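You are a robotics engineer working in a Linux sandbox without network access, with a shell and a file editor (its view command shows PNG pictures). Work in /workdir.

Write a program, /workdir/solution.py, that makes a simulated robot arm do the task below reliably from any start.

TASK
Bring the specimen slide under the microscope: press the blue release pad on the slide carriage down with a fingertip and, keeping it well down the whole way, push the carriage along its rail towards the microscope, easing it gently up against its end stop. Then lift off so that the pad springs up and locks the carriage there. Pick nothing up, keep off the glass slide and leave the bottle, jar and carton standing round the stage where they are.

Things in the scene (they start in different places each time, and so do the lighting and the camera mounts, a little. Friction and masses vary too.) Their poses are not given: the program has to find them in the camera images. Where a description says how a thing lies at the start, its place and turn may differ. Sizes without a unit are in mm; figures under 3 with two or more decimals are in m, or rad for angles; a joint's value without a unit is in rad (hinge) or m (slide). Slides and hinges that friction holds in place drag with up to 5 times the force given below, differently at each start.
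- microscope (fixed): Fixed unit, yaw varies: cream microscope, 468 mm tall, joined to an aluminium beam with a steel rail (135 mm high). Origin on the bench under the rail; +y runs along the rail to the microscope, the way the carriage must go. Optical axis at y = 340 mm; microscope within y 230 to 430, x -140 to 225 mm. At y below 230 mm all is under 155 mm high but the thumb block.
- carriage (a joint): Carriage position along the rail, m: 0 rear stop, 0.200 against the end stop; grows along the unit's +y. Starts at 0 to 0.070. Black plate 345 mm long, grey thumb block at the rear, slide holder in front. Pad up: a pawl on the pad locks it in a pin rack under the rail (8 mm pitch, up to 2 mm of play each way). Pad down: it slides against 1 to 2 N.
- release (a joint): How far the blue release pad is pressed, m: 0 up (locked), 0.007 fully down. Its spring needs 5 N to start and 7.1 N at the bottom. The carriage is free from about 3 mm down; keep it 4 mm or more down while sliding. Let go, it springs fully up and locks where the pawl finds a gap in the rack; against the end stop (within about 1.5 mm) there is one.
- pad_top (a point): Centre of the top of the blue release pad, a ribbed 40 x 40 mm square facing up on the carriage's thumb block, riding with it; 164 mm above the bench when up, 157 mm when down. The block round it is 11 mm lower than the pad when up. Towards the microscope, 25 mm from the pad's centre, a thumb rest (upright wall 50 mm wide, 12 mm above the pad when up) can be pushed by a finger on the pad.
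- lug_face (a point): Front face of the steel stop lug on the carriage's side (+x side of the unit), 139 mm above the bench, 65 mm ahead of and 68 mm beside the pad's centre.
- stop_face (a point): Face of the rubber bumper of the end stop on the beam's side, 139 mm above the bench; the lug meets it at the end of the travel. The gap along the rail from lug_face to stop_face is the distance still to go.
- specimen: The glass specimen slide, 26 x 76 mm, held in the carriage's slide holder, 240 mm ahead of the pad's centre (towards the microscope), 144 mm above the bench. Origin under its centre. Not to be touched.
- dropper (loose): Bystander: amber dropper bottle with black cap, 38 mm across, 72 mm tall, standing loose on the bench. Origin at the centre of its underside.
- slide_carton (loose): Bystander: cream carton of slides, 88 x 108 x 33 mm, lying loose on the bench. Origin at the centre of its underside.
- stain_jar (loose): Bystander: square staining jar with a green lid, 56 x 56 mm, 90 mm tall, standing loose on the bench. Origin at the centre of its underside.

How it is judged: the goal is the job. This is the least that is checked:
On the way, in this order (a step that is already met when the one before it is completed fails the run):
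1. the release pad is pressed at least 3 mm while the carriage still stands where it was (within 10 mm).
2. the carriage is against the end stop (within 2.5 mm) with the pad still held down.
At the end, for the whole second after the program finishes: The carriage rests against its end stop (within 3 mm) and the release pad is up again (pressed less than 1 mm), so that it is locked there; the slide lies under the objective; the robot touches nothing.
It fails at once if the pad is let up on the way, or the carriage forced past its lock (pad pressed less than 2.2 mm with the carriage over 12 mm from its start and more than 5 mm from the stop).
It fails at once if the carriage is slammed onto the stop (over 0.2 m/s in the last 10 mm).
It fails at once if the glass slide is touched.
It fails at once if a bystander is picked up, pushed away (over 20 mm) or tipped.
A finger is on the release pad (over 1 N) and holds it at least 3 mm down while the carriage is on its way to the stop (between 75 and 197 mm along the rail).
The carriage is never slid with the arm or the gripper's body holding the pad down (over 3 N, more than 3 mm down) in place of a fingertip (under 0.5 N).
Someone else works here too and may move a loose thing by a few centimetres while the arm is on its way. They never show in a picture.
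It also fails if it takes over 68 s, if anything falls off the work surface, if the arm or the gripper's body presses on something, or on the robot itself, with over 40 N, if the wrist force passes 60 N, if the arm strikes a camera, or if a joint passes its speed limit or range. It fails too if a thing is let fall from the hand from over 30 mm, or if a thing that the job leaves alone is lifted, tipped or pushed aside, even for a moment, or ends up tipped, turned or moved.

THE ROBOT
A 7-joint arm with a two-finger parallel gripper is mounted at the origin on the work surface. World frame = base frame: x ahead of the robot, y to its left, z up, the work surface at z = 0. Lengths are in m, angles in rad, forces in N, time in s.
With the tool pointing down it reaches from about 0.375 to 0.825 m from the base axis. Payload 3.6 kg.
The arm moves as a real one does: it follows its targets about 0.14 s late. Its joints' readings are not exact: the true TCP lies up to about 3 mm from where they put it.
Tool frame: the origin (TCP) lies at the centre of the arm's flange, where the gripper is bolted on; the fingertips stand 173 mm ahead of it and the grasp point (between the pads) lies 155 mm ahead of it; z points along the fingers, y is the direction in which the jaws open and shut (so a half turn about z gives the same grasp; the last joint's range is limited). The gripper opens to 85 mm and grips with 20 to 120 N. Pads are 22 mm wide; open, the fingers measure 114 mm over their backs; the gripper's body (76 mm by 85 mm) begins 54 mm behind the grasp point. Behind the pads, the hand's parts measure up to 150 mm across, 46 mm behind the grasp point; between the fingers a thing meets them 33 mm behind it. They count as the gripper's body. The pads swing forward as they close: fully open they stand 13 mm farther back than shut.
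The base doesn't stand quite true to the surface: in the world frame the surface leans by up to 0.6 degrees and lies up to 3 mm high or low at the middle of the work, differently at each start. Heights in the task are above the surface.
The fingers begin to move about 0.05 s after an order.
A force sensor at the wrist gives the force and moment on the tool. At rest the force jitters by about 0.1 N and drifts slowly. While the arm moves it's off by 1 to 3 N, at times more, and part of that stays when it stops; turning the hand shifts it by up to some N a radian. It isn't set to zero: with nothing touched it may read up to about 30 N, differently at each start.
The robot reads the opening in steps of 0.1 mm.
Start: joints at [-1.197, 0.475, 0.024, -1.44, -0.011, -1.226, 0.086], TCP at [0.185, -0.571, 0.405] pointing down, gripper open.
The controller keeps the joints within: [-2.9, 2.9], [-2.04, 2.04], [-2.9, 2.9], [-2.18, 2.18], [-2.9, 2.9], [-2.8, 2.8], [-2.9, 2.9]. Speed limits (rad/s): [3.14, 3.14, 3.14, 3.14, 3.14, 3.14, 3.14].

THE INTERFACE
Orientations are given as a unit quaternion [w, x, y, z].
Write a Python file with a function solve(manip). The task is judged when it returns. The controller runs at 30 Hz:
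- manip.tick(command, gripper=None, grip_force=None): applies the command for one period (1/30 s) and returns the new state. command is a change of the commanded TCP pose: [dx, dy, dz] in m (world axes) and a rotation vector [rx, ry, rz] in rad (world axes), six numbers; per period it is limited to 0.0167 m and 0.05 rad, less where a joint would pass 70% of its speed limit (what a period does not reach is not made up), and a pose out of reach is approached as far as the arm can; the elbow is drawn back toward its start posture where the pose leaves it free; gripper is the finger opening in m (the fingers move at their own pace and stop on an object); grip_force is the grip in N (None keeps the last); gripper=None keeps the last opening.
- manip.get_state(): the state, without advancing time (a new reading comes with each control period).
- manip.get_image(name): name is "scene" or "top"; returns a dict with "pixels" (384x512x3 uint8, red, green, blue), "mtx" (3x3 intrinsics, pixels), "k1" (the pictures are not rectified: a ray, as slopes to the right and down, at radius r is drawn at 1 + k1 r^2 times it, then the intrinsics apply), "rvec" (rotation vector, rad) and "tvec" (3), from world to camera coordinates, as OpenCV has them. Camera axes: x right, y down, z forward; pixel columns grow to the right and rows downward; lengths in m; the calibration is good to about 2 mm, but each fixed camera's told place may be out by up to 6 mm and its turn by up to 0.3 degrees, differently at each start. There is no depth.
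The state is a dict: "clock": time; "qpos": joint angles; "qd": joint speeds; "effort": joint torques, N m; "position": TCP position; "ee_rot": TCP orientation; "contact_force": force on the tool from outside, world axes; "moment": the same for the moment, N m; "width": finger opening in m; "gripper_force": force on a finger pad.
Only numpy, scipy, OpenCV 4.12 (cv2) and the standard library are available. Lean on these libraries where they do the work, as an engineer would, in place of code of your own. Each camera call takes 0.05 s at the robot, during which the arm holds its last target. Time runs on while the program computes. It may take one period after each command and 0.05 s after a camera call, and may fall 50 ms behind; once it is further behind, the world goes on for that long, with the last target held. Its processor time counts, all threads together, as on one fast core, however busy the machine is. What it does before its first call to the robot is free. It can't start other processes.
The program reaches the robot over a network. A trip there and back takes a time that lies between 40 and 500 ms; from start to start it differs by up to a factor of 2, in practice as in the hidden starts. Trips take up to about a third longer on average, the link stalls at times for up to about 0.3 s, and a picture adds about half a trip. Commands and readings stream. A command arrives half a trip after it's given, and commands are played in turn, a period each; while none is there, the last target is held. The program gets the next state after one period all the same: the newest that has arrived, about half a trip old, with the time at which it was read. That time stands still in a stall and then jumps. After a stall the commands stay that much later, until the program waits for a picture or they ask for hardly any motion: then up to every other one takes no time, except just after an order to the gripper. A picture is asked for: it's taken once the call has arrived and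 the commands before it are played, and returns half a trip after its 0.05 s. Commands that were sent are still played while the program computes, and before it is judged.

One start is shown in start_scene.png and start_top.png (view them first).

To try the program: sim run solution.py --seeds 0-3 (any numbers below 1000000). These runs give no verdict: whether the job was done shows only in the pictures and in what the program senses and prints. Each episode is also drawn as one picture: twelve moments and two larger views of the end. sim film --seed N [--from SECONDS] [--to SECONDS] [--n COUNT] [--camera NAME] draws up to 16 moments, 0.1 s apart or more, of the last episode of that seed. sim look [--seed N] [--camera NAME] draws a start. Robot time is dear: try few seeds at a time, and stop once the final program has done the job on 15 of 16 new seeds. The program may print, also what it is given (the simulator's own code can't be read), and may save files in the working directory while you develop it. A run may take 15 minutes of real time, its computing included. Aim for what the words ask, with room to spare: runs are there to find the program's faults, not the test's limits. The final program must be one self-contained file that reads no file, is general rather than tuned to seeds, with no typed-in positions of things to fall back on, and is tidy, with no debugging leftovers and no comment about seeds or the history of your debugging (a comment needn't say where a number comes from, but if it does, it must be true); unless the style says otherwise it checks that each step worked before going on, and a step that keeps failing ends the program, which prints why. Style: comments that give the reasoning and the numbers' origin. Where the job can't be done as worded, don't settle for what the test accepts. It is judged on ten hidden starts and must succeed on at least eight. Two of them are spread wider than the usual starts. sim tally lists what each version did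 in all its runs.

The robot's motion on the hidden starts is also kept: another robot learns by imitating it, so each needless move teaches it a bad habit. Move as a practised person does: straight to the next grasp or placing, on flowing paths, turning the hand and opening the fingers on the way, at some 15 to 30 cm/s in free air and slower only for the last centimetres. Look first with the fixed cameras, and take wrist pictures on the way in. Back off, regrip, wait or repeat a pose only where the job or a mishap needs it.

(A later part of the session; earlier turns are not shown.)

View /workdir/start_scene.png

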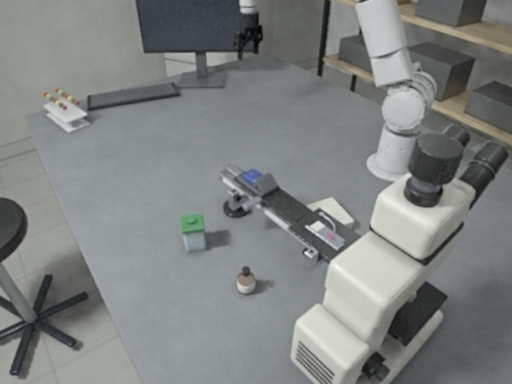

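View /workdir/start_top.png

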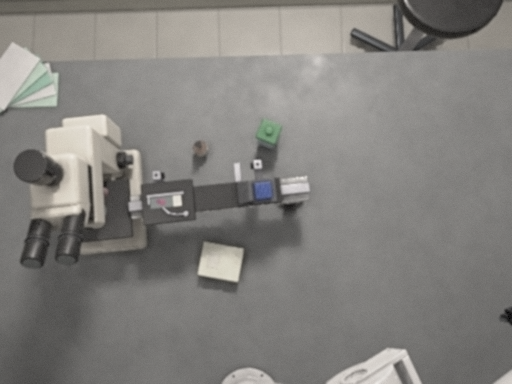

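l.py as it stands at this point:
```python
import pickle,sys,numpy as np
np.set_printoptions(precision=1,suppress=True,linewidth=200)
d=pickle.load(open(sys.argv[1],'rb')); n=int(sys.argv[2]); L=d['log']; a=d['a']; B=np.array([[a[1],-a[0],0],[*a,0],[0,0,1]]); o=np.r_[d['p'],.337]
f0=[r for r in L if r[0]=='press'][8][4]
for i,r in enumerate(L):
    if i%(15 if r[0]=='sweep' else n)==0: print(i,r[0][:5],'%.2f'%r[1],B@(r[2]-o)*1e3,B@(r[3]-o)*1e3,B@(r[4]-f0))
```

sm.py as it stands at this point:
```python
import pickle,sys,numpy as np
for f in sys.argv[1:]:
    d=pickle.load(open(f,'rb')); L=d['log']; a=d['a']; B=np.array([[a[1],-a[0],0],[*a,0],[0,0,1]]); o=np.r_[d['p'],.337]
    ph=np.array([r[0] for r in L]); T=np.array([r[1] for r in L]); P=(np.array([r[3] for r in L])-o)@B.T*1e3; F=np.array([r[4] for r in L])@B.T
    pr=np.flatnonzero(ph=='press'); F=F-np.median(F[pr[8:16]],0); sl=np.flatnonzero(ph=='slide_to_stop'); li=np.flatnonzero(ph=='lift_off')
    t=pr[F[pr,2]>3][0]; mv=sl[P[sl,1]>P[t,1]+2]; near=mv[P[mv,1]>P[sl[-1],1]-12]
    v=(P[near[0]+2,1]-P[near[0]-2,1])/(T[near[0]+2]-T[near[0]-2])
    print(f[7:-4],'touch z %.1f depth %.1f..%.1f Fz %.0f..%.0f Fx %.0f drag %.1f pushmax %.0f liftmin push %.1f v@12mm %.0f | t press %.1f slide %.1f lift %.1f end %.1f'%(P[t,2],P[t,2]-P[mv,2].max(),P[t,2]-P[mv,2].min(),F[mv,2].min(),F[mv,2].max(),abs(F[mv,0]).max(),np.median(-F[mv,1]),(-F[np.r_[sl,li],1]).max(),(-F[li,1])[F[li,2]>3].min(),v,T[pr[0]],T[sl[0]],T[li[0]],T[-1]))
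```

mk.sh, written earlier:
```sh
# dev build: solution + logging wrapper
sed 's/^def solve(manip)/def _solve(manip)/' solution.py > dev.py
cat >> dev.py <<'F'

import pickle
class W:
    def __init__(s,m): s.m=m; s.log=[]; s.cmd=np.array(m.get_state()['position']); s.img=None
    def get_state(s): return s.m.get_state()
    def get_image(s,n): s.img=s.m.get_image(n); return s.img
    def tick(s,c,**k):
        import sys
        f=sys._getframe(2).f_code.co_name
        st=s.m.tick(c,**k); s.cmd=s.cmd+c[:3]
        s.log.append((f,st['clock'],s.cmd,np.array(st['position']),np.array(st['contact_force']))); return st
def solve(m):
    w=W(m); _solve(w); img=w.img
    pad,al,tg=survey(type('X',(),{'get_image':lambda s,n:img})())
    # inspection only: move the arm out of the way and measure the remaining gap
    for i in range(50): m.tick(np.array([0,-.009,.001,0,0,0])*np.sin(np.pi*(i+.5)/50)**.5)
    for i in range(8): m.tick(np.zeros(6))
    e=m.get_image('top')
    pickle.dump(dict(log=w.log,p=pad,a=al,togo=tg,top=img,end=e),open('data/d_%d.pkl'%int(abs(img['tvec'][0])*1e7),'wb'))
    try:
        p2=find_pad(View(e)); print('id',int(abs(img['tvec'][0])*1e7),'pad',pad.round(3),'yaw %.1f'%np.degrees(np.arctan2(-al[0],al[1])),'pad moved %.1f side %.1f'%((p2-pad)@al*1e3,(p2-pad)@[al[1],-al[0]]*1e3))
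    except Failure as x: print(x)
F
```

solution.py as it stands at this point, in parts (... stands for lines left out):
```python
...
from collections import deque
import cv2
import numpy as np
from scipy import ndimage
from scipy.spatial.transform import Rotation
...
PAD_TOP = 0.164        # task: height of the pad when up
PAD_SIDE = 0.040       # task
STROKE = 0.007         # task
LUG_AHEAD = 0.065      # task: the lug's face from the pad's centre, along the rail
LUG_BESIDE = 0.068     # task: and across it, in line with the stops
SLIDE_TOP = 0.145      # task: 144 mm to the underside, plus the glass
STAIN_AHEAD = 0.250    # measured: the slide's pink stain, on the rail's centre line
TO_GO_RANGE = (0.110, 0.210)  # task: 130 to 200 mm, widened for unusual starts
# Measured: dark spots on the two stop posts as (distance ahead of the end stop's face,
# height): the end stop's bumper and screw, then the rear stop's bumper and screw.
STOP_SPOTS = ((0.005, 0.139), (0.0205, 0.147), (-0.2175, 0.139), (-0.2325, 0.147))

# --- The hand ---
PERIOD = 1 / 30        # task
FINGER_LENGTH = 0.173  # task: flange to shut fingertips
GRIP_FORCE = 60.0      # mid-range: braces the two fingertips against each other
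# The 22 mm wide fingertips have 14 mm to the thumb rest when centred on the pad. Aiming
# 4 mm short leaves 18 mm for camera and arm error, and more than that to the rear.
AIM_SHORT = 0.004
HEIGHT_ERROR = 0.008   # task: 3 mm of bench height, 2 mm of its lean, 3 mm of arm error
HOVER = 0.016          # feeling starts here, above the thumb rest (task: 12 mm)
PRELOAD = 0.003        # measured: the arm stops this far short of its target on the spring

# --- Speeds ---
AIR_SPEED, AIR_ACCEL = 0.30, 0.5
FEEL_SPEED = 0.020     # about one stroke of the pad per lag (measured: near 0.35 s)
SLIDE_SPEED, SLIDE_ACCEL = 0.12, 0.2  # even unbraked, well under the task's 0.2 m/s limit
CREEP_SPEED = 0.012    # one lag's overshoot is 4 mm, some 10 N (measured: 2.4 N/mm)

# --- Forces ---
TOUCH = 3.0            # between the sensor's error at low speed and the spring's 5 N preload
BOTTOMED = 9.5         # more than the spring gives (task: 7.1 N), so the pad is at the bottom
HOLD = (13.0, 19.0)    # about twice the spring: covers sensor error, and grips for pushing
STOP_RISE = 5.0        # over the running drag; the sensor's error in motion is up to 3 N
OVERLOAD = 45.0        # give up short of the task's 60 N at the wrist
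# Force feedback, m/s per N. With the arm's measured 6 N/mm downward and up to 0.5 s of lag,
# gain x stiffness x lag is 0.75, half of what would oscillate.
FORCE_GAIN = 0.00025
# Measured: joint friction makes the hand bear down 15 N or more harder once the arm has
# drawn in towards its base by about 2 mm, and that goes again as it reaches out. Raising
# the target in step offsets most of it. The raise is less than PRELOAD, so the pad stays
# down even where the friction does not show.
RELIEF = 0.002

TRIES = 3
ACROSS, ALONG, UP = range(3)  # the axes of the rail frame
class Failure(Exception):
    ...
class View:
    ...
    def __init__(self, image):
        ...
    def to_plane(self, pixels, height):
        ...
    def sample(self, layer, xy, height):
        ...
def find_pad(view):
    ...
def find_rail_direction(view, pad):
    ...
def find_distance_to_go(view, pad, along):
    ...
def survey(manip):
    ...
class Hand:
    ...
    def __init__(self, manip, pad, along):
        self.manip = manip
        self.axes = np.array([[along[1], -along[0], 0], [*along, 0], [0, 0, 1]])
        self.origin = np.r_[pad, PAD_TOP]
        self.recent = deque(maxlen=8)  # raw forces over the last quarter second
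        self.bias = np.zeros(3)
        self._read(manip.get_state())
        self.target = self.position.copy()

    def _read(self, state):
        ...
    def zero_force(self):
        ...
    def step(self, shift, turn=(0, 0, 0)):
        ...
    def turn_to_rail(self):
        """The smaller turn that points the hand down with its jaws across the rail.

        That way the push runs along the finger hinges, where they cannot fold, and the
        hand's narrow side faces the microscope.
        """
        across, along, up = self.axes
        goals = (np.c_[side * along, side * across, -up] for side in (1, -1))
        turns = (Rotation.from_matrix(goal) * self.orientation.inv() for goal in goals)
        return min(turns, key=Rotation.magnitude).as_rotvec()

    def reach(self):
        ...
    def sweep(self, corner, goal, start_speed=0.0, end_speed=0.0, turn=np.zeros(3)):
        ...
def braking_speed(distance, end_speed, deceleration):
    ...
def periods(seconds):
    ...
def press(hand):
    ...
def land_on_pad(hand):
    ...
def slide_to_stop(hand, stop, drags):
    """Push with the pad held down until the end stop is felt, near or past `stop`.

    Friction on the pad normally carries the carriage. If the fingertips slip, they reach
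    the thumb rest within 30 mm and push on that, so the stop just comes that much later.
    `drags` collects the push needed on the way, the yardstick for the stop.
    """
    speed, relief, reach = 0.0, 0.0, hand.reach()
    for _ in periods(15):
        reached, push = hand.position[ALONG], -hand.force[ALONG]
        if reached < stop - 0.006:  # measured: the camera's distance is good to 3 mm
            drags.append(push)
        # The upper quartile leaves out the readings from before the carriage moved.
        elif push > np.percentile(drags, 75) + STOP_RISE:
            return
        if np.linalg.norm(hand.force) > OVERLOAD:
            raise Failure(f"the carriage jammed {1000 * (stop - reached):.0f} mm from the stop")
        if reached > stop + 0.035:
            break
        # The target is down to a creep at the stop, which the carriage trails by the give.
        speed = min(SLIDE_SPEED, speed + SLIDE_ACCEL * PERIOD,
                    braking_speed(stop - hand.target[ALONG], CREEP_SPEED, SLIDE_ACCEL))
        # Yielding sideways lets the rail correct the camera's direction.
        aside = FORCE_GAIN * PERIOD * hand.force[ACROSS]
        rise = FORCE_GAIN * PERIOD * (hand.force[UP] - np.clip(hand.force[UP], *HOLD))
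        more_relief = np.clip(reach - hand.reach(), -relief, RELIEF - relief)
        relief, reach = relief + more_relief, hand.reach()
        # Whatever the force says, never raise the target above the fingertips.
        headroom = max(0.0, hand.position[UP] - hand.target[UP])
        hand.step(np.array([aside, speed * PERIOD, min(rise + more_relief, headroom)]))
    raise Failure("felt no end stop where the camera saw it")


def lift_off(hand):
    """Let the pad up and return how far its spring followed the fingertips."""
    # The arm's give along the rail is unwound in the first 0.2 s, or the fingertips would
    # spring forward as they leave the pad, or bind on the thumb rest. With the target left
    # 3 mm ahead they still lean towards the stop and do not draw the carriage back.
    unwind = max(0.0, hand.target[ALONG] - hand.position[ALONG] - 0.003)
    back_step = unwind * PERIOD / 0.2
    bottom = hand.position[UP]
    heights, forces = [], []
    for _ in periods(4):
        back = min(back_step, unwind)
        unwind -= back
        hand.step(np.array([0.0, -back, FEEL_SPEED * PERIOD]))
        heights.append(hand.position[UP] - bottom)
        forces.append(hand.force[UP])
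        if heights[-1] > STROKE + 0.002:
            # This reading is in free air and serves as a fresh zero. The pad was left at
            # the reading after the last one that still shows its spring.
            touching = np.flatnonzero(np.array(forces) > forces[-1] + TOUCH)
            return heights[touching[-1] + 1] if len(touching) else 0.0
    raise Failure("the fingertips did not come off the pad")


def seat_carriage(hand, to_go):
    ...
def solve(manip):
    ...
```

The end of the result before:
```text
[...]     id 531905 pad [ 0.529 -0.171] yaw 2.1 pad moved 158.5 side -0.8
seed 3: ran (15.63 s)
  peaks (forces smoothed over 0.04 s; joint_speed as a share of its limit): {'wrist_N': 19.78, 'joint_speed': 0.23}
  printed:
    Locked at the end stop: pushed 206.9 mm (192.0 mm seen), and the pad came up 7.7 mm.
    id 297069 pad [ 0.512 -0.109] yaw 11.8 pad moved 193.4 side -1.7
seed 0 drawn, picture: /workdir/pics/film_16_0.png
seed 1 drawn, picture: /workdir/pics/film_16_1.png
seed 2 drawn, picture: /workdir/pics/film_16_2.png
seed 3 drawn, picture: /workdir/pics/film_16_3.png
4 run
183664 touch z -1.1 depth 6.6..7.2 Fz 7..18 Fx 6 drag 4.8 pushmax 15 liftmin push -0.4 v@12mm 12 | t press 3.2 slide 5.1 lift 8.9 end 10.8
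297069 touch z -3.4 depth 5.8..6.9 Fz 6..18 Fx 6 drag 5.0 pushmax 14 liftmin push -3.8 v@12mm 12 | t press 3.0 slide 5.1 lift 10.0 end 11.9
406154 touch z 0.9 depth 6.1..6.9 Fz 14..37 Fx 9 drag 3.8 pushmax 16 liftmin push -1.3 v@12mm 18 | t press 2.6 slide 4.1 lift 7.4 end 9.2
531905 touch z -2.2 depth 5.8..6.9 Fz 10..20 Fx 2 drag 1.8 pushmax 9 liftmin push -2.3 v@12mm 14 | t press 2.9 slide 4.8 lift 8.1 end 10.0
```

```bash
cd /workdir; python3 l.py data/d_406154.pkl 3 | tail -n +15; echo; python3 l.py data/d_297069.pkl 3 | tail -n +20
```

```text
93 press 3.47 [-0.7 -4.4 -2.7] [-1.9 -5.2  6. ] [-0.5 -0.4  0.1]
96 press 3.57 [-0.7 -4.4 -4.7] [-1.9 -5.2  4. ] [-0.1 -0.8  0.2]
99 press 3.67 [-0.7 -4.4 -6.7] [-2.  -5.2  2. ] [-0.1 -0.6 -0.1]
102 press 3.76 [-0.7 -4.4 -8.6] [-1.9 -5.2  0.6] [-0.1 -0.2  5.1]
105 press 3.87 [-0.7 -4.4 -8.6] [-1.9 -5.2 -1.5] [-0.1 -0.2  5.4]
108 press 3.97 [-0.7 -4.4 -8.6] [-1.9 -5.1 -3.5] [-0.3 -0.2  6. ]
111 slide 4.07 [-0.7 -4.2 -8.7] [-1.9 -5.1 -5.4] [-0.3  0.1  7.4]
114 slide 4.17 [-0.7 -2.2 -8.5] [-1.9 -5.1 -6. ] [-1.9  1.1 20.3]
117 slide 4.26 [-0.7  1.8 -7.9] [-1.9 -5.1 -6. ] [-2.1  1.4 21.4]
120 slide 4.37 [-0.8  7.8 -7.1] [-2.  -5.1 -6. ] [-2.2  1.6 22.1]
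123 slide 4.46 [-0.9 15.8 -6.5] [-2. -5. -6.] [-2.   0.2 21.6]
126 slide 4.57 [-0.9 25.8 -6.5] [-1.9 -4.3 -5.9] [-1.5 -0.8 16.5]
129 slide 4.67 [-0.9 37.6 -6.5] [-2.  -4.2 -5.9] [ 0.2 -0.5 18.1]
132 slide 4.77 [-0.9 49.6 -6.5] [-2.1 -1.2 -5.9] [-0.6 -5.6 20. ]
135 slide 4.87 [-0.9 61.6 -6.5] [-2.   6.1 -5.9] [ 0.2 -4.7 18.8]
138 slide 4.97 [-0.9 73.6 -6.5] [-2.  15.2 -5.8] [ 0.2 -4.6 19. ]
141 slide 5.06 [-0.9 85.6 -6.7] [-2.  25.5 -5.8] [ 0.1 -4.8 18.5]
144 slide 5.16 [-0.9 97.6 -7.2] [-1.9 37.4 -5.7] [-0.9 -5.2 18.4]
147 slide 5.26 [ -0.9 109.2  -7.9] [-1.9 49.3 -5.7] [-1.5 -4.8 21.6]
150 slide 5.37 [ -1.  119.   -8.4] [-1.8 62.2 -5.7] [-4.2 -4.3 24.3]
153 slide 5.46 [ -1.1 126.6  -8.3] [-1.8 73.2 -5.7] [-6.9 -4.8 28.2]
156 slide 5.57 [ -1.3 132.2  -8. ] [-1.9 86.  -5.7] [-8.7 -5.  33.6]
159 slide 5.67 [ -1.5 135.5  -7.6] [-2.1 97.5 -5.6] [-6.7 -3.8 36.3]
162 slide 5.77 [ -1.7 137.   -7.2] [ -2.5 107.4  -5.6] [-4.  -4.1 36.3]
165 slide 5.87 [ -1.8 138.2  -6.8] [ -2.8 115.4  -5.5] [-2.8 -4.1 30.4]
168 slide 5.96 [ -1.8 139.4  -6.6] [ -3.  121.   -5.4] [-1.4 -3.4 25.2]
171 slide 6.07 [ -1.9 140.6  -6.4] [ -3.1 125.4  -5.3] [-1.8 -3.2 23.3]
174 slide 6.17 [ -1.9 141.8  -6.3] [ -3.2 128.   -5.3] [-1.9 -3.8 21. ]
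177 slide 6.27 [ -1.9 143.   -6.3] [ -3.3 129.6  -5.3] [-0.7 -4.1 17.6]
180 slide 6.37 [ -2.  144.2  -6.3] [ -3.3 130.7  -5.2] [-0.1 -3.9 16. ]
183 slide 6.46 [ -1.9 145.4  -6.3] [ -3.3 131.8  -5.2] [ 0.3 -3.8 14.8]
186 slide 6.56 [ -1.9 146.6  -6.3] [ -3.3 133.   -5.2] [ 0.4 -4.2 14.3]
189 slide 6.67 [ -1.9 147.8  -6.3] [ -3.4 134.3  -5.2] [ 0.8 -3.7 14.3]
192 slide 6.76 [ -1.9 149.   -6.3] [ -3.4 135.4  -5.2] [ 0.4 -3.6 14.6]
195 slide 6.87 [ -1.9 150.2  -6.3] [ -3.4 136.7  -5.2] [ 0.2 -3.5 14.6]
198 slide 6.97 [ -1.9 151.4  -6.3] [ -3.3 137.9  -5.2] [-0.  -3.8 14.7]
201 slide 7.07 [ -1.9 152.6  -6.3] [ -3.3 139.1  -5.2] [-0.  -3.8 15. ]
204 slide 7.17 [ -1.9 153.8  -6.3] [ -3.3 139.8  -5.2] [ 0.2 -6.  15. ]
207 slide 7.27 [ -1.9 155.   -6.3] [ -3.3 140.1  -5.2] [ 0.2 -8.9 14.6]
210 lift_ 7.37 [ -1.9 153.3  -5.6] [ -3.3 140.5  -5.2] [  0.7 -11.3  14.6]
213 lift_ 7.47 [ -1.9 146.1  -3.6] [ -3.2 140.8  -5.2] [  1.  -14.1  14.7]
216 lift_ 7.56 [ -1.9 141.3  -1.6] [ -3.2 141.1  -5.2] [  1.3 -16.   14.9]
219 lift_ 7.66 [ -1.9 141.3   0.4] [ -3.2 141.8  -5.2] [  0.9 -16.6  14.9]
222 lift_ 7.77 [ -1.9 141.3   2.4] [ -3.2 141.6  -5.1] [ 2.  -9.4 10.2]
225 lift_ 7.87 [ -1.9 141.3   4.4] [ -3.  140.2  -5.1] [ 0.3 -1.3 12.2]
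228 lift_ 7.96 [ -1.9 141.3   6.4] [ -3.  139.3  -4.8] [1.8 0.8 6.1]
231 lift_ 8.07 [ -1.9 141.3   8.4] [ -3.  139.1  -3. ] [ 2.4 -0.5  6.2]
234 lift_ 8.16 [ -1.9 141.3  10.4] [ -3.  139.2  -1.2] [ 2.6 -0.6  5.6]
237 lift_ 8.27 [ -1.9 141.3  12.4] [ -2.9 139.1   0.8] [2.7 0.1 5. ]
240 lift_ 8.36 [ -1.9 141.3  14.4] [ -3.6 139.    2.4] [-0.2 -1.5 -0.2]
255 sweep 8.87 [ -1.9 125.3  56.1] [ -3.6 141.6  17.1] [-0.4 -0.6 -0.7]

120 press 4.29 [-0.1 -5.  -6.9] [-3.6 -5.3  2.6] [0.3 0.3 0.1]
123 press 4.39 [-0.1 -5.  -8.5] [-3.6 -5.3  0.9] [-0.4  0.2  0.2]
126 press 4.49 [ -0.1  -5.  -10.4] [-3.7 -5.3 -1. ] [-0.2  0.5  0.3]
129 press 4.59 [ -0.1  -5.  -12. ] [-3.7 -5.3 -2.5] [-0.   0.2  0.3]
132 press 4.68 [ -0.1  -5.  -12.9] [-3.6 -5.3 -3.5] [-0.1  1.   4.9]
135 press 4.79 [ -0.1  -5.  -12.9] [-3.6 -5.3 -5.2] [-0.3  1.   5.1]
138 press 4.89 [ -0.1  -5.  -12.9] [-3.6 -5.3 -6.9] [0.1 1.3 5.6]
141 press 4.98 [ -0.1  -5.  -12.9] [-3.6 -5.3 -8.1] [-0.4  1.1  5.6]
144 slide 5.09 [ -0.1  -4.7 -12.9] [-3.6 -5.3 -8.6] [0.  0.6 6.1]
147 slide 5.19 [ -0.1  -2.7 -12.5] [-3.7 -5.3 -8.8] [0.1 0.8 6.2]
150 slide 5.29 [ -0.1   1.3 -11.4] [-3.8 -5.2 -9. ] [0.1 0.9 6. ]
153 slide 5.39 [ -0.1   7.3 -11.4] [-3.8 -5.1 -9.1] [ 0.6 -0.1  6.1]
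156 slide 5.49 [ -0.1  15.3 -11.6] [-3.9 -5.  -9. ] [ 1.5 -0.8  5.9]
159 slide 5.59 [ -0.   25.3 -11.8] [-4.1 -4.9 -9. ] [ 3.5 -1.6  6.3]
162 slide 5.69 [  0.1  37.  -12. ] [-4.4 -2.  -9.2] [ 2.6 -3.5  6.3]
165 slide 5.79 [  0.1  49.  -12.1] [-5.5  3.1 -9.2] [ 0.8 -5.8  6. ]
168 slide 5.89 [  0.2  61.  -12.3] [-5.6 11.9 -9.5] [-0.  -4.7  6.5]
171 slide 5.99 [  0.2  73.  -12.4] [-5.5 22.7 -9.8] [-1.  -4.8  6.5]
174 slide 6.08 [  0.1  85.  -12.6] [ -5.4  33.4 -10. ] [-1.4 -5.5  5.8]
177 slide 6.19 [  0.1  97.  -12.8] [ -5.3  46.4 -10.2] [-1.5 -5.7  7.6]
180 slide 6.29 [  0.  109.  -12.9] [ -5.3  58.4 -10.2] [-1.7 -4.6  8. ]
183 slide 6.39 [  0. 121. -13.] [ -5.2  70.4 -10.2] [-1.1 -4.8  8.3]
186 slide 6.49 [ -0.  133.  -13.1] [ -5.2  82.4 -10.2] [-1.6 -5.3 10. ]
189 slide 6.59 [ -0.1 145.  -13.2] [ -5.2  94.3 -10.2] [-2.1 -5.  12.4]
192 slide 6.68 [ -0.1 156.8 -13.2] [ -5.2 105.2 -10.2] [-3.3 -4.4 12.8]
195 slide 6.79 [ -0.2 166.8 -13.2] [ -5.2 118.  -10.2] [-3.4 -5.  13.5]
198 slide 6.89 [ -0.3 174.6 -13.2] [ -5.2 129.7 -10.2] [-4.1 -5.5 14.1]
201 slide 6.99 [ -0.4 180.4 -13.2] [ -5.2 141.3 -10.2] [-3.9 -5.3 14.8]
204 slide 7.09 [ -0.5 184.  -13.2] [ -5.2 151.8 -10.2] [-4.4 -5.  16. ]
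207 slide 7.18 [ -0.6 185.5 -13.2] [ -5.2 160.  -10.2] [-5.5 -4.7 16.1]
210 slide 7.29 [ -0.8 186.7 -13.2] [ -5.2 167.9 -10.2] [-6.6 -4.9 16.7]
213 slide 7.32 [ -0.9 187.9 -13.2] [ -5.2 169.4 -10.2] [-6.7 -4.6 17.1]
216 slide 7.49 [ -1.1 189.1 -13.2] [ -5.2 175.9 -10.2] [-6.4 -4.8 17.5]
219 slide 7.58 [ -1.2 190.3 -13.2] [ -5.3 177.  -10.2] [-6.1 -4.9 16.9]
222 slide 7.69 [ -1.4 191.5 -13.2] [ -5.4 177.9 -10.2] [-5.8 -4.8 15.7]
225 slide 7.79 [ -1.5 192.7 -13.2] [ -5.5 179.1 -10.2] [-5.4 -4.8 14.7]
228 slide 7.89 [ -1.7 193.9 -13.2] [ -5.6 180.3 -10.2] [-4.8 -4.7 13.9]
231 slide 7.99 [ -1.8 195.1 -13.2] [ -5.7 181.5 -10.2] [-4.2 -4.6 12.7]
234 slide 8.09 [ -1.9 196.3 -13.2] [ -5.8 182.8 -10.1] [-3.6 -4.7 11.9]
237 slide 8.19 [ -1.9 197.5 -13.3] [ -5.9 184.  -10.1] [-3.3 -5.2 10.5]
240 slide 8.29 [ -2.  198.7 -13.3] [ -5.9 185.3 -10.1] [-2.8 -4.6  9.6]
243 slide 8.39 [ -2.1 199.9 -13.4] [ -6.  186.5 -10.1] [-2.5 -5.1  8.7]
246 slide 8.49 [ -2.1 201.1 -13.6] [ -6.1 187.8 -10.1] [-1.9 -4.8  7. ]
249 slide 8.58 [ -2.2 202.3 -13.7] [ -6.2 188.9 -10. ] [-1.4 -4.6  6.5]
252 slide 8.69 [ -2.2 203.5 -13.9] [ -6.3 190.2 -10. ] [-1.3 -4.4  6.5]
255 slide 8.79 [ -2.2 204.7 -14.1] [ -6.4 191.4  -9.9] [-1.2 -4.4  6.5]
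258 slide 8.88 [ -2.3 205.9 -14.2] [ -6.4 192.5  -9.9] [-1.6 -4.9  6.3]
261 slide 8.99 [ -2.3 207.1 -14.4] [ -6.5 193.8  -9.9] [-1.1 -4.6  6.5]
264 slide 9.09 [ -2.3 208.3 -14.6] [ -6.6 195.   -9.8] [-1.5 -4.5  6.5]
267 slide 9.19 [ -2.4 209.5 -14.7] [ -6.6 196.2  -9.8] [-1.7 -4.8  6.6]
270 slide 9.29 [ -2.4 210.7 -14.9] [ -6.7 197.   -9.7] [-1.7 -6.4  6.5]
273 slide 9.39 [ -2.4 211.9 -15. ] [ -6.7 198.   -9.6] [-1.4 -6.2  6.2]
276 slide 9.49 [ -2.5 213.1 -15.2] [ -6.7 199.2  -9.7] [-0.8 -6.3  6.5]
279 slide 9.59 [ -2.5 214.3 -15.4] [ -6.6 200.4  -9.9] [-0.8 -6.4  6.9]
282 slide 9.69 [ -2.5 215.5 -15.5] [ -6.6 201.5 -10.1] [-0.4 -7.   7.3]
285 slide 9.79 [ -2.5 216.7 -15.7] [ -6.7 202.3 -10.1] [-0.4 -8.   8.5]
288 slide 9.88 [ -2.5 217.9 -15.8] [ -6.7 203.  -10.1] [-0.4 -9.7  9.8]
291 lift_ 9.99 [ -2.5 216.1 -15.2] [ -6.7 203.8 -10.1] [ -0.5 -10.7  10.5]
294 lift_ 10.09 [ -2.5 208.  -13.2] [ -6.7 204.5 -10.1] [ -0.4 -12.   12.1]
297 lift_ 10.19 [ -2.5 202.7 -11.2] [ -6.8 205.2 -10.2] [ -0.3 -13.4  13.4]
300 lift_ 10.29 [ -2.5 202.7  -9.2] [ -6.8 206.  -10.2] [ -0.2 -14.2  14.1]
303 lift_ 10.39 [ -2.5 202.7  -7.2] [ -6.9 205.6 -10.2] [ 0.5 -8.6 14.5]
306 lift_ 10.49 [ -2.5 202.7  -5.2] [ -6.7 204.  -10.1] [-1.1 -0.4 14.4]
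309 lift_ 10.59 [ -2.5 202.7  -3.2] [ -6.7 202.6 -10. ] [0.3 3.9 6.5]
312 lift_ 10.69 [ -2.5 202.7  -1.2] [ -6.5 202.9  -9.1] [1.5 0.7 6.1]
315 lift_ 10.79 [ -2.5 202.7   0.8] [ -6.4 203.   -7.5] [1.3 0.5 5.5]
318 lift_ 10.89 [ -2.5 202.7   2.8] [ -6.4 203.   -5.6] [1.6 0.3 4.9]
321 lift_ 10.99 [ -2.5 202.7   4.8] [ -6.4 202.9  -3.7] [2.1 1.4 4.3]
324 lift_ 11.08 [ -2.5 202.7   6.8] [ -7.1 202.3  -1.9] [-0.2  0.7 -1. ]
330 sweep 11.29 [ -2.5 201.7  19.1] [ -6.4 201.1   4.5] [-0.5  0.5 -0.4]
345 sweep 11.79 [ -2.5 174.2  56.7] [ -6.  200.1  32.8] [-0.8  0.8 -0.3]
```

```bash
cd /workdir; cat > ed.py <<'E'
s=open('solution.py').read()
def rep(a,b):
    global s
    assert a in s,a
    s=s.replace(a,b)
a=s.index('# Measured: joint friction makes'); b=s.index('TRIES = 3')
s=s[:a]+'\n'+s[b:]
rep("PRELOAD = 0.003        # measured: the arm stops this far short of its target on the spring\n",
    "PRELOAD = 0.001        # target below the pad's bottom: the spring's 7 N at about 7 N/mm\n"
    "LEAN = 0.007           # measured: a target this far ahead leaves a push of a few N\n")
rep("With the arm's measured 6 N/mm downward and up to 0.5 s of lag,\n# gain x stiffness x lag is 0.75, half of what would oscillate.",
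    "With the arm's measured 7 N/mm downward and up to 0.5 s of lag,\n# gain x stiffness x lag is 0.9, against the 1.6 at which it would oscillate.")
rep("GRIP_FORCE = 60.0 ","START_TCP = np.array([0.185, -0.571, 0.405])  # task: the arm's first target, pointing down\nGRIP_FORCE = 60.0 ")
rep('''        self.target = self.position.copy()
''','''        # Commands are relative to the controller's target, and joint friction leaves the
        # first reading up to 4 mm from it (measured), which would be some 25 N on the pad.
        self.target = self.axes @ (START_TCP - [0.0, 0.0, FINGER_LENGTH] - self.origin)
        if np.linalg.norm(self.target - self.position) > 0.010:  # started somewhere else
            self.target = self.position.copy()
''')
rep('''"""The smaller turn that points the hand down with its jaws across the rail.''','''"""The smaller turn about the vertical that sets the jaws across the rail.''')
a=s.index('        across, along, up = self.axes'); b=s.index('    def sweep')
s=s[:a]+'''        jaws = self.axes @ self.orientation.apply([0.0, 1.0, 0.0])
        angle = np.arctan2(jaws[ALONG], jaws[ACROSS])
        return np.array([0.0, 0.0, (np.pi / 2 - angle) % np.pi - np.pi / 2])

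'''+s[b:]
rep("    speed, relief, reach = 0.0, 0.0, hand.reach()\n","    speed = 0.0\n")
rep('''        # The target is down to a creep at the stop, which the carriage trails by the give.
''','''        # The carriage trails the target by the arm's give, so it is still some 5 mm from
        # the stop when the target, 3 mm past it, is down to a creep.
''')
rep("braking_speed(stop - hand.target[ALONG]","braking_speed(stop + 0.003 - hand.target[ALONG]")
a=s.index('        more_relief = '); b=s.index('    raise Failure("felt no end stop')
s=s[:a]+'''        # Joint friction swings the force by 15 N and more as joints reverse (measured).
        # Easing off by at most 1 mm above the fingertips keeps the pad down when it does.
        headroom = max(0.0, hand.position[UP] + 0.001 - hand.target[UP])
        hand.step(np.array([aside, speed * PERIOD, min(rise, headroom)]))
'''+s[b:]
rep('''    # The arm's give along the rail is unwound in the first 0.2 s, or the fingertips would
    # spring forward as they leave the pad, or bind on the thumb rest. With the target left
    # 3 mm ahead they still lean towards the stop and do not draw the carriage back.
''','''    # Most of the push is taken off in the first 0.2 s, or the fingertips would spring
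    # forward as they leave the pad, or bind on the thumb rest. What is left holds the
    # carriage against the stop until the pawl is in.
''')
rep("hand.position[ALONG] - 0.003)","hand.position[ALONG] - LEAN)")
open('solution.py','w').write(s)
E
python3 ed.py; rm data/d_*; sh mk.sh; sim run dev.py --seeds 0,3,4,5,7 2>&1 | grep -v drawn; python3 sm.py data/d_*
```

```text
seed 0: ran (12.74 s)
  peaks (forces smoothed over 0.04 s; joint_speed as a share of its limit): {'wrist_N': 35.1, 'joint_speed': 0.36}
  printed:
    Locked at the end stop: pushed 143.7 mm (141.5 mm seen), and the pad came up 7.7 mm.
    id 406154 pad [ 0.424 -0.229] yaw -20.2 pad moved 143.3 side -0.8
seed 3: ran (14.24 s)
  peaks (forces smoothed over 0.04 s; joint_speed as a share of its limit): {'wrist_N': 23.94, 'joint_speed': 0.23}
  printed:
    Locked at the end stop: pushed 200.6 mm (192.0 mm seen), and the pad came up 7.3 mm.
    id 297069 pad [ 0.512 -0.109] yaw 11.8 pad moved 193.5 side -1.7
seed 4: ran (14.6 s)
  peaks (forces smoothed over 0.04 s; joint_speed as a share of its limit): {'wrist_N': 27.06, 'joint_speed': 0.33}
  printed:
    Locked at the end stop: pushed 158.6 mm (156.0 mm seen), and the pad came up 7.5 mm.
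    id 300482 pad [ 0.47  -0.114] yaw -16.0 pad moved 157.3 side -1.0
seed 5: ran (14.47 s)
  peaks (forces smoothed over 0.04 s; joint_speed as a share of its limit): {'wrist_N': 27.7, 'joint_speed': 0.26}
  printed:
    Locked at the end stop: pushed 134.8 mm (131.5 mm seen), and the pad came up 7.3 mm.
    id 339271 pad [ 0.584 -0.221] yaw -6.5 pad moved 132.6 side -1.2
seed 7: ran (14.42 s)
  peaks (forces smoothed over 0.04 s; joint_speed as a share of its limit): {'wrist_N': 29.21, 'joint_speed': 0.29}
  printed:
    Locked at the end stop: pushed 199.9 mm (198.5 mm seen), and the pad came up 7.4 mm.
    id 347192 pad [ 0.536 -0.069] yaw -10.4 pad moved 199.6 side -2.4
5 run
297069 touch z -3.6 depth 6.4..6.9 Fz 6..24 Fx 4 drag 5.3 pushmax 15 liftmin push 1.3 v@12mm 12 | t press 3.0 slide 4.6 lift 8.6 end 10.5
300482 touch z 1.2 depth 5.3..5.8 Fz 16..22 Fx 6 drag 3.8 pushmax 20 liftmin push 2.0 v@12mm 32 | t press 3.0 slide 5.2 lift 8.6 end 10.6
339271 touch z -3.2 depth 5.9..7.1 Fz 15..28 Fx 5 drag 4.3 pushmax 15 liftmin push 0.9 v@12mm 15 | t press 3.0 slide 5.3 lift 8.6 end 10.5
347192 touch z 0.4 depth 5.2..6.9 Fz 16..28 Fx 10 drag 5.6 pushmax 18 liftmin push 1.9 v@12mm 28 | t press 3.2 slide 4.8 lift 8.5 end 10.3
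406154 touch z 1.0 depth 6.1..7.0 Fz 7..35 Fx 9 drag 3.9 pushmax 15 liftmin push 1.5 v@12mm 37 | t press 2.6 slide 4.1 lift 7.1 end 8.9
```

```bash
cd /workdir; python3 l.py data/d_406154.pkl 2 | sed -n 25,75p; echo; python3 l.py data/d_347192.pkl 3 | sed -n 20,62p;  python3 l.py data/d_300482.pkl 3 | sed -n 5,40p
```

```text
104 press 3.83 [ 0.9 -3.3 -7.4] [-0.3 -4.   0.1] [-0.  -0.4  5.2]
106 press 3.90 [ 0.9 -3.3 -7.4] [-0.4 -4.  -1. ] [ 0.1 -0.5  5.1]
108 press 3.97 [ 0.9 -3.3 -7.4] [-0.4 -4.  -2.2] [-0.3 -0.2  5.6]
110 press 4.03 [ 0.9 -3.3 -7.4] [-0.4 -4.  -3.4] [-0.6  0.   6.4]
112 slide 4.10 [ 0.9 -3.  -7.5] [-0.4 -4.  -4.6] [-0.1 -0.2  6.5]
114 slide 4.17 [ 0.9 -1.9 -7.6] [-0.4 -4.  -5.6] [-0.2 -0.3  6.7]
116 slide 4.23 [ 0.9  0.1 -7.6] [-0.4 -4.  -5.8] [-0.1  0.3 10.8]
118 slide 4.29 [ 0.9  3.  -7.7] [-0.4 -4.  -5.9] [-0.3  0.5 11.9]
120 slide 4.37 [ 0.9  6.7 -7.7] [-0.4 -4.  -5.9] [ 0.   0.6 12.4]
122 slide 4.43 [ 0.9 11.4 -7.7] [-0.5 -4.  -5.9] [-0.   0.4 13. ]
124 slide 4.50 [ 0.9 17.  -7.7] [-0.5 -3.8 -5.9] [ 0.2 -1.  12.7]
126 slide 4.57 [ 0.9 23.4 -7.7] [-0.5 -3.8 -5.9] [ 0.  -1.2 11.7]
128 slide 4.63 [ 0.9 30.7 -7.7] [-0.5 -3.8 -5.9] [-0.  -0.6 13.4]
130 slide 4.69 [ 0.9 38.7 -7.7] [-0.6 -3.5 -5.9] [-0.2 -1.5 13.7]
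132 slide 4.77 [ 0.9 46.7 -7.7] [-0.7 -1.6 -5.9] [-0.5 -7.1 15. ]
134 slide 4.83 [ 0.9 54.7 -7.7] [-0.5  2.3 -6. ] [-0.2 -3.9 23.1]
136 slide 4.90 [ 0.9 62.7 -7.6] [-0.3  7.2 -6. ] [-1.5 -4.7 26.6]
138 slide 4.97 [ 0.9 70.7 -7.5] [-0.3 12.9 -6. ] [-1.6 -4.4 27.2]
140 slide 5.03 [ 0.9 78.7 -7.3] [-0.3 19.6 -5.9] [-2.1 -4.8 27.3]
142 slide 5.10 [ 0.8 86.7 -7.2] [-0.3 27.3 -5.9] [-4.  -4.6 27.8]
144 slide 5.16 [ 0.7 94.7 -7. ] [-0.2 34.1 -5.9] [-4.7 -5.4 28.3]
146 slide 5.22 [  0.7 102.7  -6.9] [-0.2 42.1 -5.9] [-3.9 -4.8 30.1]
148 slide 5.30 [  0.6 110.7  -6.7] [-0.2 51.  -5.8] [-5.4 -4.4 30.2]
150 slide 5.37 [  0.5 117.9  -6.5] [-0.2 59.  -5.8] [-7.3 -4.4 31.5]
152 slide 5.43 [  0.4 124.1  -6.3] [-0.2 67.  -5.8] [-8.7 -4.5 31.6]
154 slide 5.50 [  0.2 129.5  -6.1] [-0.2 75.1 -5.7] [-9.1 -5.1 31.5]
156 slide 5.57 [  0.1 133.9  -5.9] [-0.3 83.1 -5.7] [-8.5 -5.1 32.9]
158 slide 5.62 [ -0.1 137.3  -5.6] [-0.4 90.1 -5.7] [-7.9 -4.2 33.7]
160 slide 5.70 [ -0.2 139.8  -5.4] [-0.6 98.8 -5.6] [-5.7 -4.4 35.2]
162 slide 5.77 [ -0.3 141.3  -5.3] [ -0.8 106.1  -5.5] [-4.1 -4.3 30.7]
164 slide 5.83 [ -0.3 142.1  -5.2] [ -1.  112.7  -5.4] [-2.8 -4.1 25.2]
166 slide 5.90 [ -0.4 142.9  -5.1] [ -1.2 118.3  -5.3] [-1.2 -4.5 20.4]
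168 slide 5.96 [ -0.4 143.7  -5.1] [ -1.4 122.5  -5.3] [ 0.2 -3.4 15. ]
170 slide 6.03 [ -0.4 144.5  -5.1] [ -1.7 126.8  -5.2] [ 0.8 -3.3 10. ]
172 slide 6.10 [ -0.3 145.3  -5.2] [ -1.8 129.7  -5.1] [ 0.7 -3.   9. ]
174 slide 6.17 [ -0.3 146.1  -5.2] [ -1.8 131.8  -5.1] [ 0.4 -3.7  8.6]
176 slide 6.23 [ -0.3 146.9  -5.3] [ -1.9 133.4  -5.1] [ 0.6 -4.   8.1]
178 slide 6.30 [ -0.3 147.7  -5.4] [ -1.9 134.5  -5.1] [ 0.6 -3.8  7.5]
180 slide 6.37 [ -0.3 148.5  -5.5] [ -1.9 135.3  -5.1] [ 0.7 -3.7  7.4]
182 slide 6.43 [ -0.3 149.3  -5.6] [ -1.9 136.   -5.1] [ 0.4 -3.7  7.7]
184 slide 6.50 [ -0.3 150.1  -5.7] [ -1.8 136.8  -5.1] [ 0.4 -3.6  8. ]
186 slide 6.56 [ -0.3 150.9  -5.8] [ -1.8 137.5  -5.1] [ 0.4 -4.2  8.2]
188 slide 6.63 [ -0.3 151.7  -5.8] [ -1.8 138.4  -5.1] [ 0.4 -3.5  9.1]
190 slide 6.69 [ -0.2 152.5  -5.9] [ -1.8 139.1  -5.1] [ 0.8 -3.4  9.6]
192 slide 6.76 [ -0.2 153.3  -5.9] [ -1.8 139.8  -5.1] [ 0.4 -3.6 10.1]
194 slide 6.83 [ -0.2 154.1  -6. ] [ -1.8 140.7  -5.1] [ 0.3 -3.6 10.4]
196 slide 6.89 [ -0.2 154.9  -6. ] [ -1.8 140.9  -5.1] [ 1.2 -6.2 10.8]
198 slide 6.97 [ -0.2 155.7  -6.1] [ -1.7 141.2  -5.1] [ 1.3 -8.2 10.7]
200 slide 7.03 [ -0.2 156.5  -6.1] [ -1.7 141.4  -5.1] [  1.1 -10.   11.7]
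202 lift_ 7.09 [ -0.2 153.5  -4.8] [ -1.7 141.6  -5.1] [  0.6 -11.2  12.1]
204 lift_ 7.17 [ -0.2 150.5  -3.4] [ -1.7 141.8  -5.1] [  0.8 -12.8  12.9]

126 press 4.55 [ 3.1 -2.3 -8.1] [-0.3 -3.9 -0.4] [0.1 0.2 5.3]
129 press 4.66 [ 3.1 -2.3 -8.1] [-0.4 -3.9 -2.3] [-0.2  0.   5.3]
132 press 4.75 [ 3.1 -2.3 -8.1] [-0.4 -3.9 -4. ] [-0.   0.2  6.2]
135 slide 4.86 [ 3.1 -1.6 -8.2] [-0.3 -3.9 -5.9] [-0.2  0.2  6.6]
138 slide 4.96 [ 3.1  1.  -8.3] [-0.4 -3.9 -6.4] [-0.1  0.3 10.7]
141 slide 5.04 [ 3.1  5.7 -8.4] [-0.4 -3.9 -6.5] [ 0.1  0.6 12.4]
144 slide 5.16 [ 3.1 12.4 -8.4] [-0.5 -3.9 -6.5] [ 0.1  0.4 14. ]
147 slide 5.25 [ 3.1 21.  -8.4] [-0.6 -3.6 -6.5] [ 0.4 -1.1 15.5]
150 slide 5.36 [ 3.1 31.7 -8.4] [-0.6 -3.  -6.5] [-0.1 -1.  15.9]
153 slide 5.45 [ 3.1 43.7 -8.4] [-0.6 -2.9 -6.5] [ 0.3  0.1 19. ]
156 slide 5.56 [ 3.2 55.7 -8.4] [-0.8  0.8 -6.5] [ 0.6 -6.1 16.7]
159 slide 5.66 [ 3.2 67.7 -8.4] [-0.7  8.9 -6.4] [ 1.  -6.1 16.7]
162 slide 5.76 [ 3.2 79.7 -8.4] [-0.7 18.8 -6.4] [-0.7 -6.1 18.8]
165 slide 5.86 [ 3.2 91.7 -8.4] [-0.6 29.8 -6.3] [-1.9 -5.8 20.7]
168 slide 5.95 [  3.1 103.7  -8.3] [-0.6 40.3 -6.2] [-3.4 -6.6 20.6]
171 slide 6.06 [  3.  115.7  -8.3] [-0.5 53.3 -6.1] [-4.1 -5.7 22.1]
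174 slide 6.16 [  2.9 127.7  -8.2] [-0.4 65.3 -6. ] [-4.7 -5.8 24.3]
177 slide 6.25 [  2.8 139.7  -8.1] [-0.4 76.3 -6. ] [-6.4 -5.3 25.8]
180 slide 6.36 [  2.6 151.7  -7.9] [-0.4 89.3 -5.9] [-7.5 -5.7 27. ]
183 slide 6.45 [  2.4 163.7  -7.7] [ -0.4 100.4  -5.8] [-7.4 -5.7 27.3]
186 slide 6.55 [  2.2 175.   -7.5] [ -0.4 112.4  -5.7] [-8.4 -5.9 27.4]
189 slide 6.66 [  2.  184.2  -7.3] [ -0.4 125.5  -5.6] [-8.1 -6.1 28.2]
192 slide 6.76 [  1.8 191.4  -7.1] [ -0.5 137.6  -5.5] [-8.5 -7.  27.1]
195 slide 6.86 [  1.6 196.4  -6.9] [ -0.5 149.6  -5.4] [-8.4 -6.1 27.1]
198 slide 6.96 [  1.4 199.2  -6.7] [ -0.6 161.   -5.3] [-9.6 -6.5 26.3]
201 slide 7.06 [  1.2 200.4  -6.5] [ -0.7 170.6  -5.2] [-9.2 -5.7 25.4]
204 slide 7.16 [  0.9 201.6  -6.4] [ -0.8 178.2  -5.1] [-8.1 -5.4 23.6]
207 slide 7.26 [  0.7 202.8  -6.3] [ -0.9 183.7  -5. ] [-7.  -5.4 22.6]
210 slide 7.36 [  0.6 204.   -6.2] [ -1.1 187.3  -5. ] [-5.7 -5.  20.8]
213 slide 7.46 [  0.4 205.2  -6.2] [ -1.2 189.5  -4.9] [-4.9 -5.  19.5]
216 slide 7.55 [  0.3 206.4  -6.2] [ -1.3 190.7  -4.9] [-4.5 -5.7 18.6]
219 slide 7.66 [  0.2 207.6  -6.2] [ -1.4 191.9  -4.9] [-3.8 -4.9 17.6]
222 slide 7.76 [  0.1 208.8  -6.2] [ -1.4 192.9  -4.9] [-3.8 -5.4 17.4]
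225 slide 7.86 [  0.  210.   -6.2] [ -1.5 194.1  -4.9] [-3.1 -5.1 17.2]
228 slide 7.96 [ -0.  211.2  -6.2] [ -1.5 195.3  -4.8] [-3.1 -5.3 16.9]
231 slide 8.05 [ -0.1 212.4  -6.2] [ -1.6 196.4  -4.8] [-3.  -5.4 16.9]
234 slide 8.16 [ -0.2 213.6  -6.2] [ -1.6 197.6  -4.8] [-2.8 -6.4 16.2]
237 slide 8.26 [ -0.3 214.8  -6.2] [ -1.6 198.   -4.8] [-2.7 -8.8 16.9]
240 slide 8.36 [ -0.3 216.   -6.2] [ -1.5 198.3  -4.8] [ -2.7 -10.7  17.1]
243 lift_ 8.46 [ -0.4 214.8  -5.5] [ -1.4 198.6  -4.8] [ -3.  -12.5  17.9]
246 lift_ 8.55 [ -0.4 208.7  -3.5] [ -1.4 198.9  -4.8] [ -3.2 -14.3  18.5]
249 lift_ 8.66 [ -0.4 204.7  -1.5] [ -1.3 199.3  -4.8] [ -3.4 -16.4  18.8]
252 lift_ 8.75 [ -0.4 204.7   0.5] [ -1.2 199.6  -4.8] [ -3.8 -18.1  19.4]
60 sweep 2.36 [-12.5 -47.6  38.7] [ -37.1 -135.    55.7] [ 0.1 -1.7 -0.3]
75 sweep 2.85 [-0.3 -5.1 14.6] [-11.6 -33.3  39.4] [-0.7 -0.3 -0. ]
78 press 2.96 [-0.2 -5.  12.4] [ -7.7 -20.1  34.5] [-1.   0.6  0.2]
81 press 3.06 [-0.2 -5.  10.4] [ -4.4 -11.5  29.1] [-0.4 -0.8 -0.3]
84 press 3.16 [-0.2 -5.   8.4] [-1.5 -5.6 23.9] [-0.4 -0.7  0.6]
87 press 3.25 [-0.2 -5.   6.4] [ 0.4 -3.5 20.2] [-0.5 -0.2 -0. ]
90 press 3.36 [-0.2 -5.   5.1] [ 0.6 -3.7 16.7] [-0.4 -0.5  0.6]
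93 press 3.46 [-0.2 -5.   4.2] [ 0.3 -4.1 14.1] [ 0.1 -0.8  0.1]
96 press 3.56 [-0.2 -5.   2.2] [ 0.1 -4.2 11.8] [-0.5 -0.7  0.4]
99 press 3.66 [-0.2 -5.   0.2] [-0.1 -4.2  9.6] [-0.7 -0.4 -0.2]
102 press 3.75 [-0.2 -5.  -1.8] [-0.2 -4.1  8.3] [-0.6 -0.6  0.5]
105 press 3.86 [-0.2 -5.  -3.4] [-0.3 -4.1  6.9] [-0.7 -0.7  0.4]
108 press 3.96 [-0.2 -5.  -5.1] [-0.3 -4.   5.1] [-0.8 -1.  -0. ]
111 press 3.97 [-0.2 -5.  -6. ] [-0.3 -4.   4.9] [-0.7 -0.9  0. ]
114 press 3.97 [-0.2 -5.  -6. ] [-0.3 -4.   4.9] [-0.7 -0.9  0. ]
117 press 4.26 [-0.2 -5.  -6. ] [-0.3 -3.9  0.4] [-0.5 -0.5  5.3]
120 press 4.36 [-0.2 -5.  -6. ] [-0.3 -3.9  0. ] [-0.6 -0.5  5.8]
123 press 4.46 [-0.2 -5.  -6. ] [-0.3 -3.9 -0.6] [-0.6 -0.5  5.8]
126 press 4.55 [-0.2 -5.  -6.4] [-0.3 -4.  -1.8] [-0.6 -0.2  6. ]
129 press 4.66 [-0.2 -5.  -7.3] [-0.3 -4.  -2.5] [-0.1 -0.2  6.3]
132 press 4.76 [-0.2 -5.  -7.6] [-0.4 -4.  -2.7] [-0.2 -0.2  6.7]
135 press 4.86 [-0.2 -5.  -7.8] [-0.5 -4.  -2.9] [-0.4 -0.4  6.9]
138 press 4.96 [-0.2 -5.  -8. ] [-0.6 -4.  -3.1] [-0.3 -0.1  6.8]
141 press 5.06 [-0.2 -5.  -8.2] [-0.7 -4.  -3.3] [ 0.6 -0.3  6.7]
144 press 5.16 [-0.2 -5.  -8.5] [-0.6 -4.  -3.8] [ 0.3 -0.2  6.8]
147 slide 5.26 [-0.2 -4.3 -8.8] [-0.6 -4.  -4. ] [-0.7  0.  13.9]
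150 slide 5.36 [-0.2 -1.6 -8.8] [-0.7 -4.  -4. ] [-1.   0.8 17.2]
153 slide 5.46 [-0.3  3.  -8.8] [-0.8 -4.  -4.1] [-0.7  0.7 19.8]
156 slide 5.56 [-0.3  9.7 -8.7] [-0.8 -4.  -4.1] [-0.9  0.9 21. ]
159 slide 5.65 [-0.3 18.4 -8.7] [-0.8 -4.  -4.1] [-0.6  0.9 22.1]
162 slide 5.76 [-0.3 29.  -8.6] [-0.8 -3.9 -4.1] [-0.9  0.8 24.2]
165 slide 5.86 [-0.3 41.  -8.5] [-0.7 -3.3 -4.1] [-0.9  0.  22.8]
168 slide 5.96 [-0.3 53.  -8.4] [-0.7 -3.  -4.1] [-0.8 -1.4 23.5]
171 slide 6.06 [-0.3 65.  -8.3] [-0.8 -2.3 -4.1] [ 0.1 -6.  20.7]
174 slide 6.15 [-0.2 77.  -8.2] [-0.8  3.3 -4.1] [ 0.  -4.2 20.5]
177 slide 6.26 [-0.2 89.  -8.2] [-0.8 12.  -4.1] [-0.1 -4.9 20.3]
```

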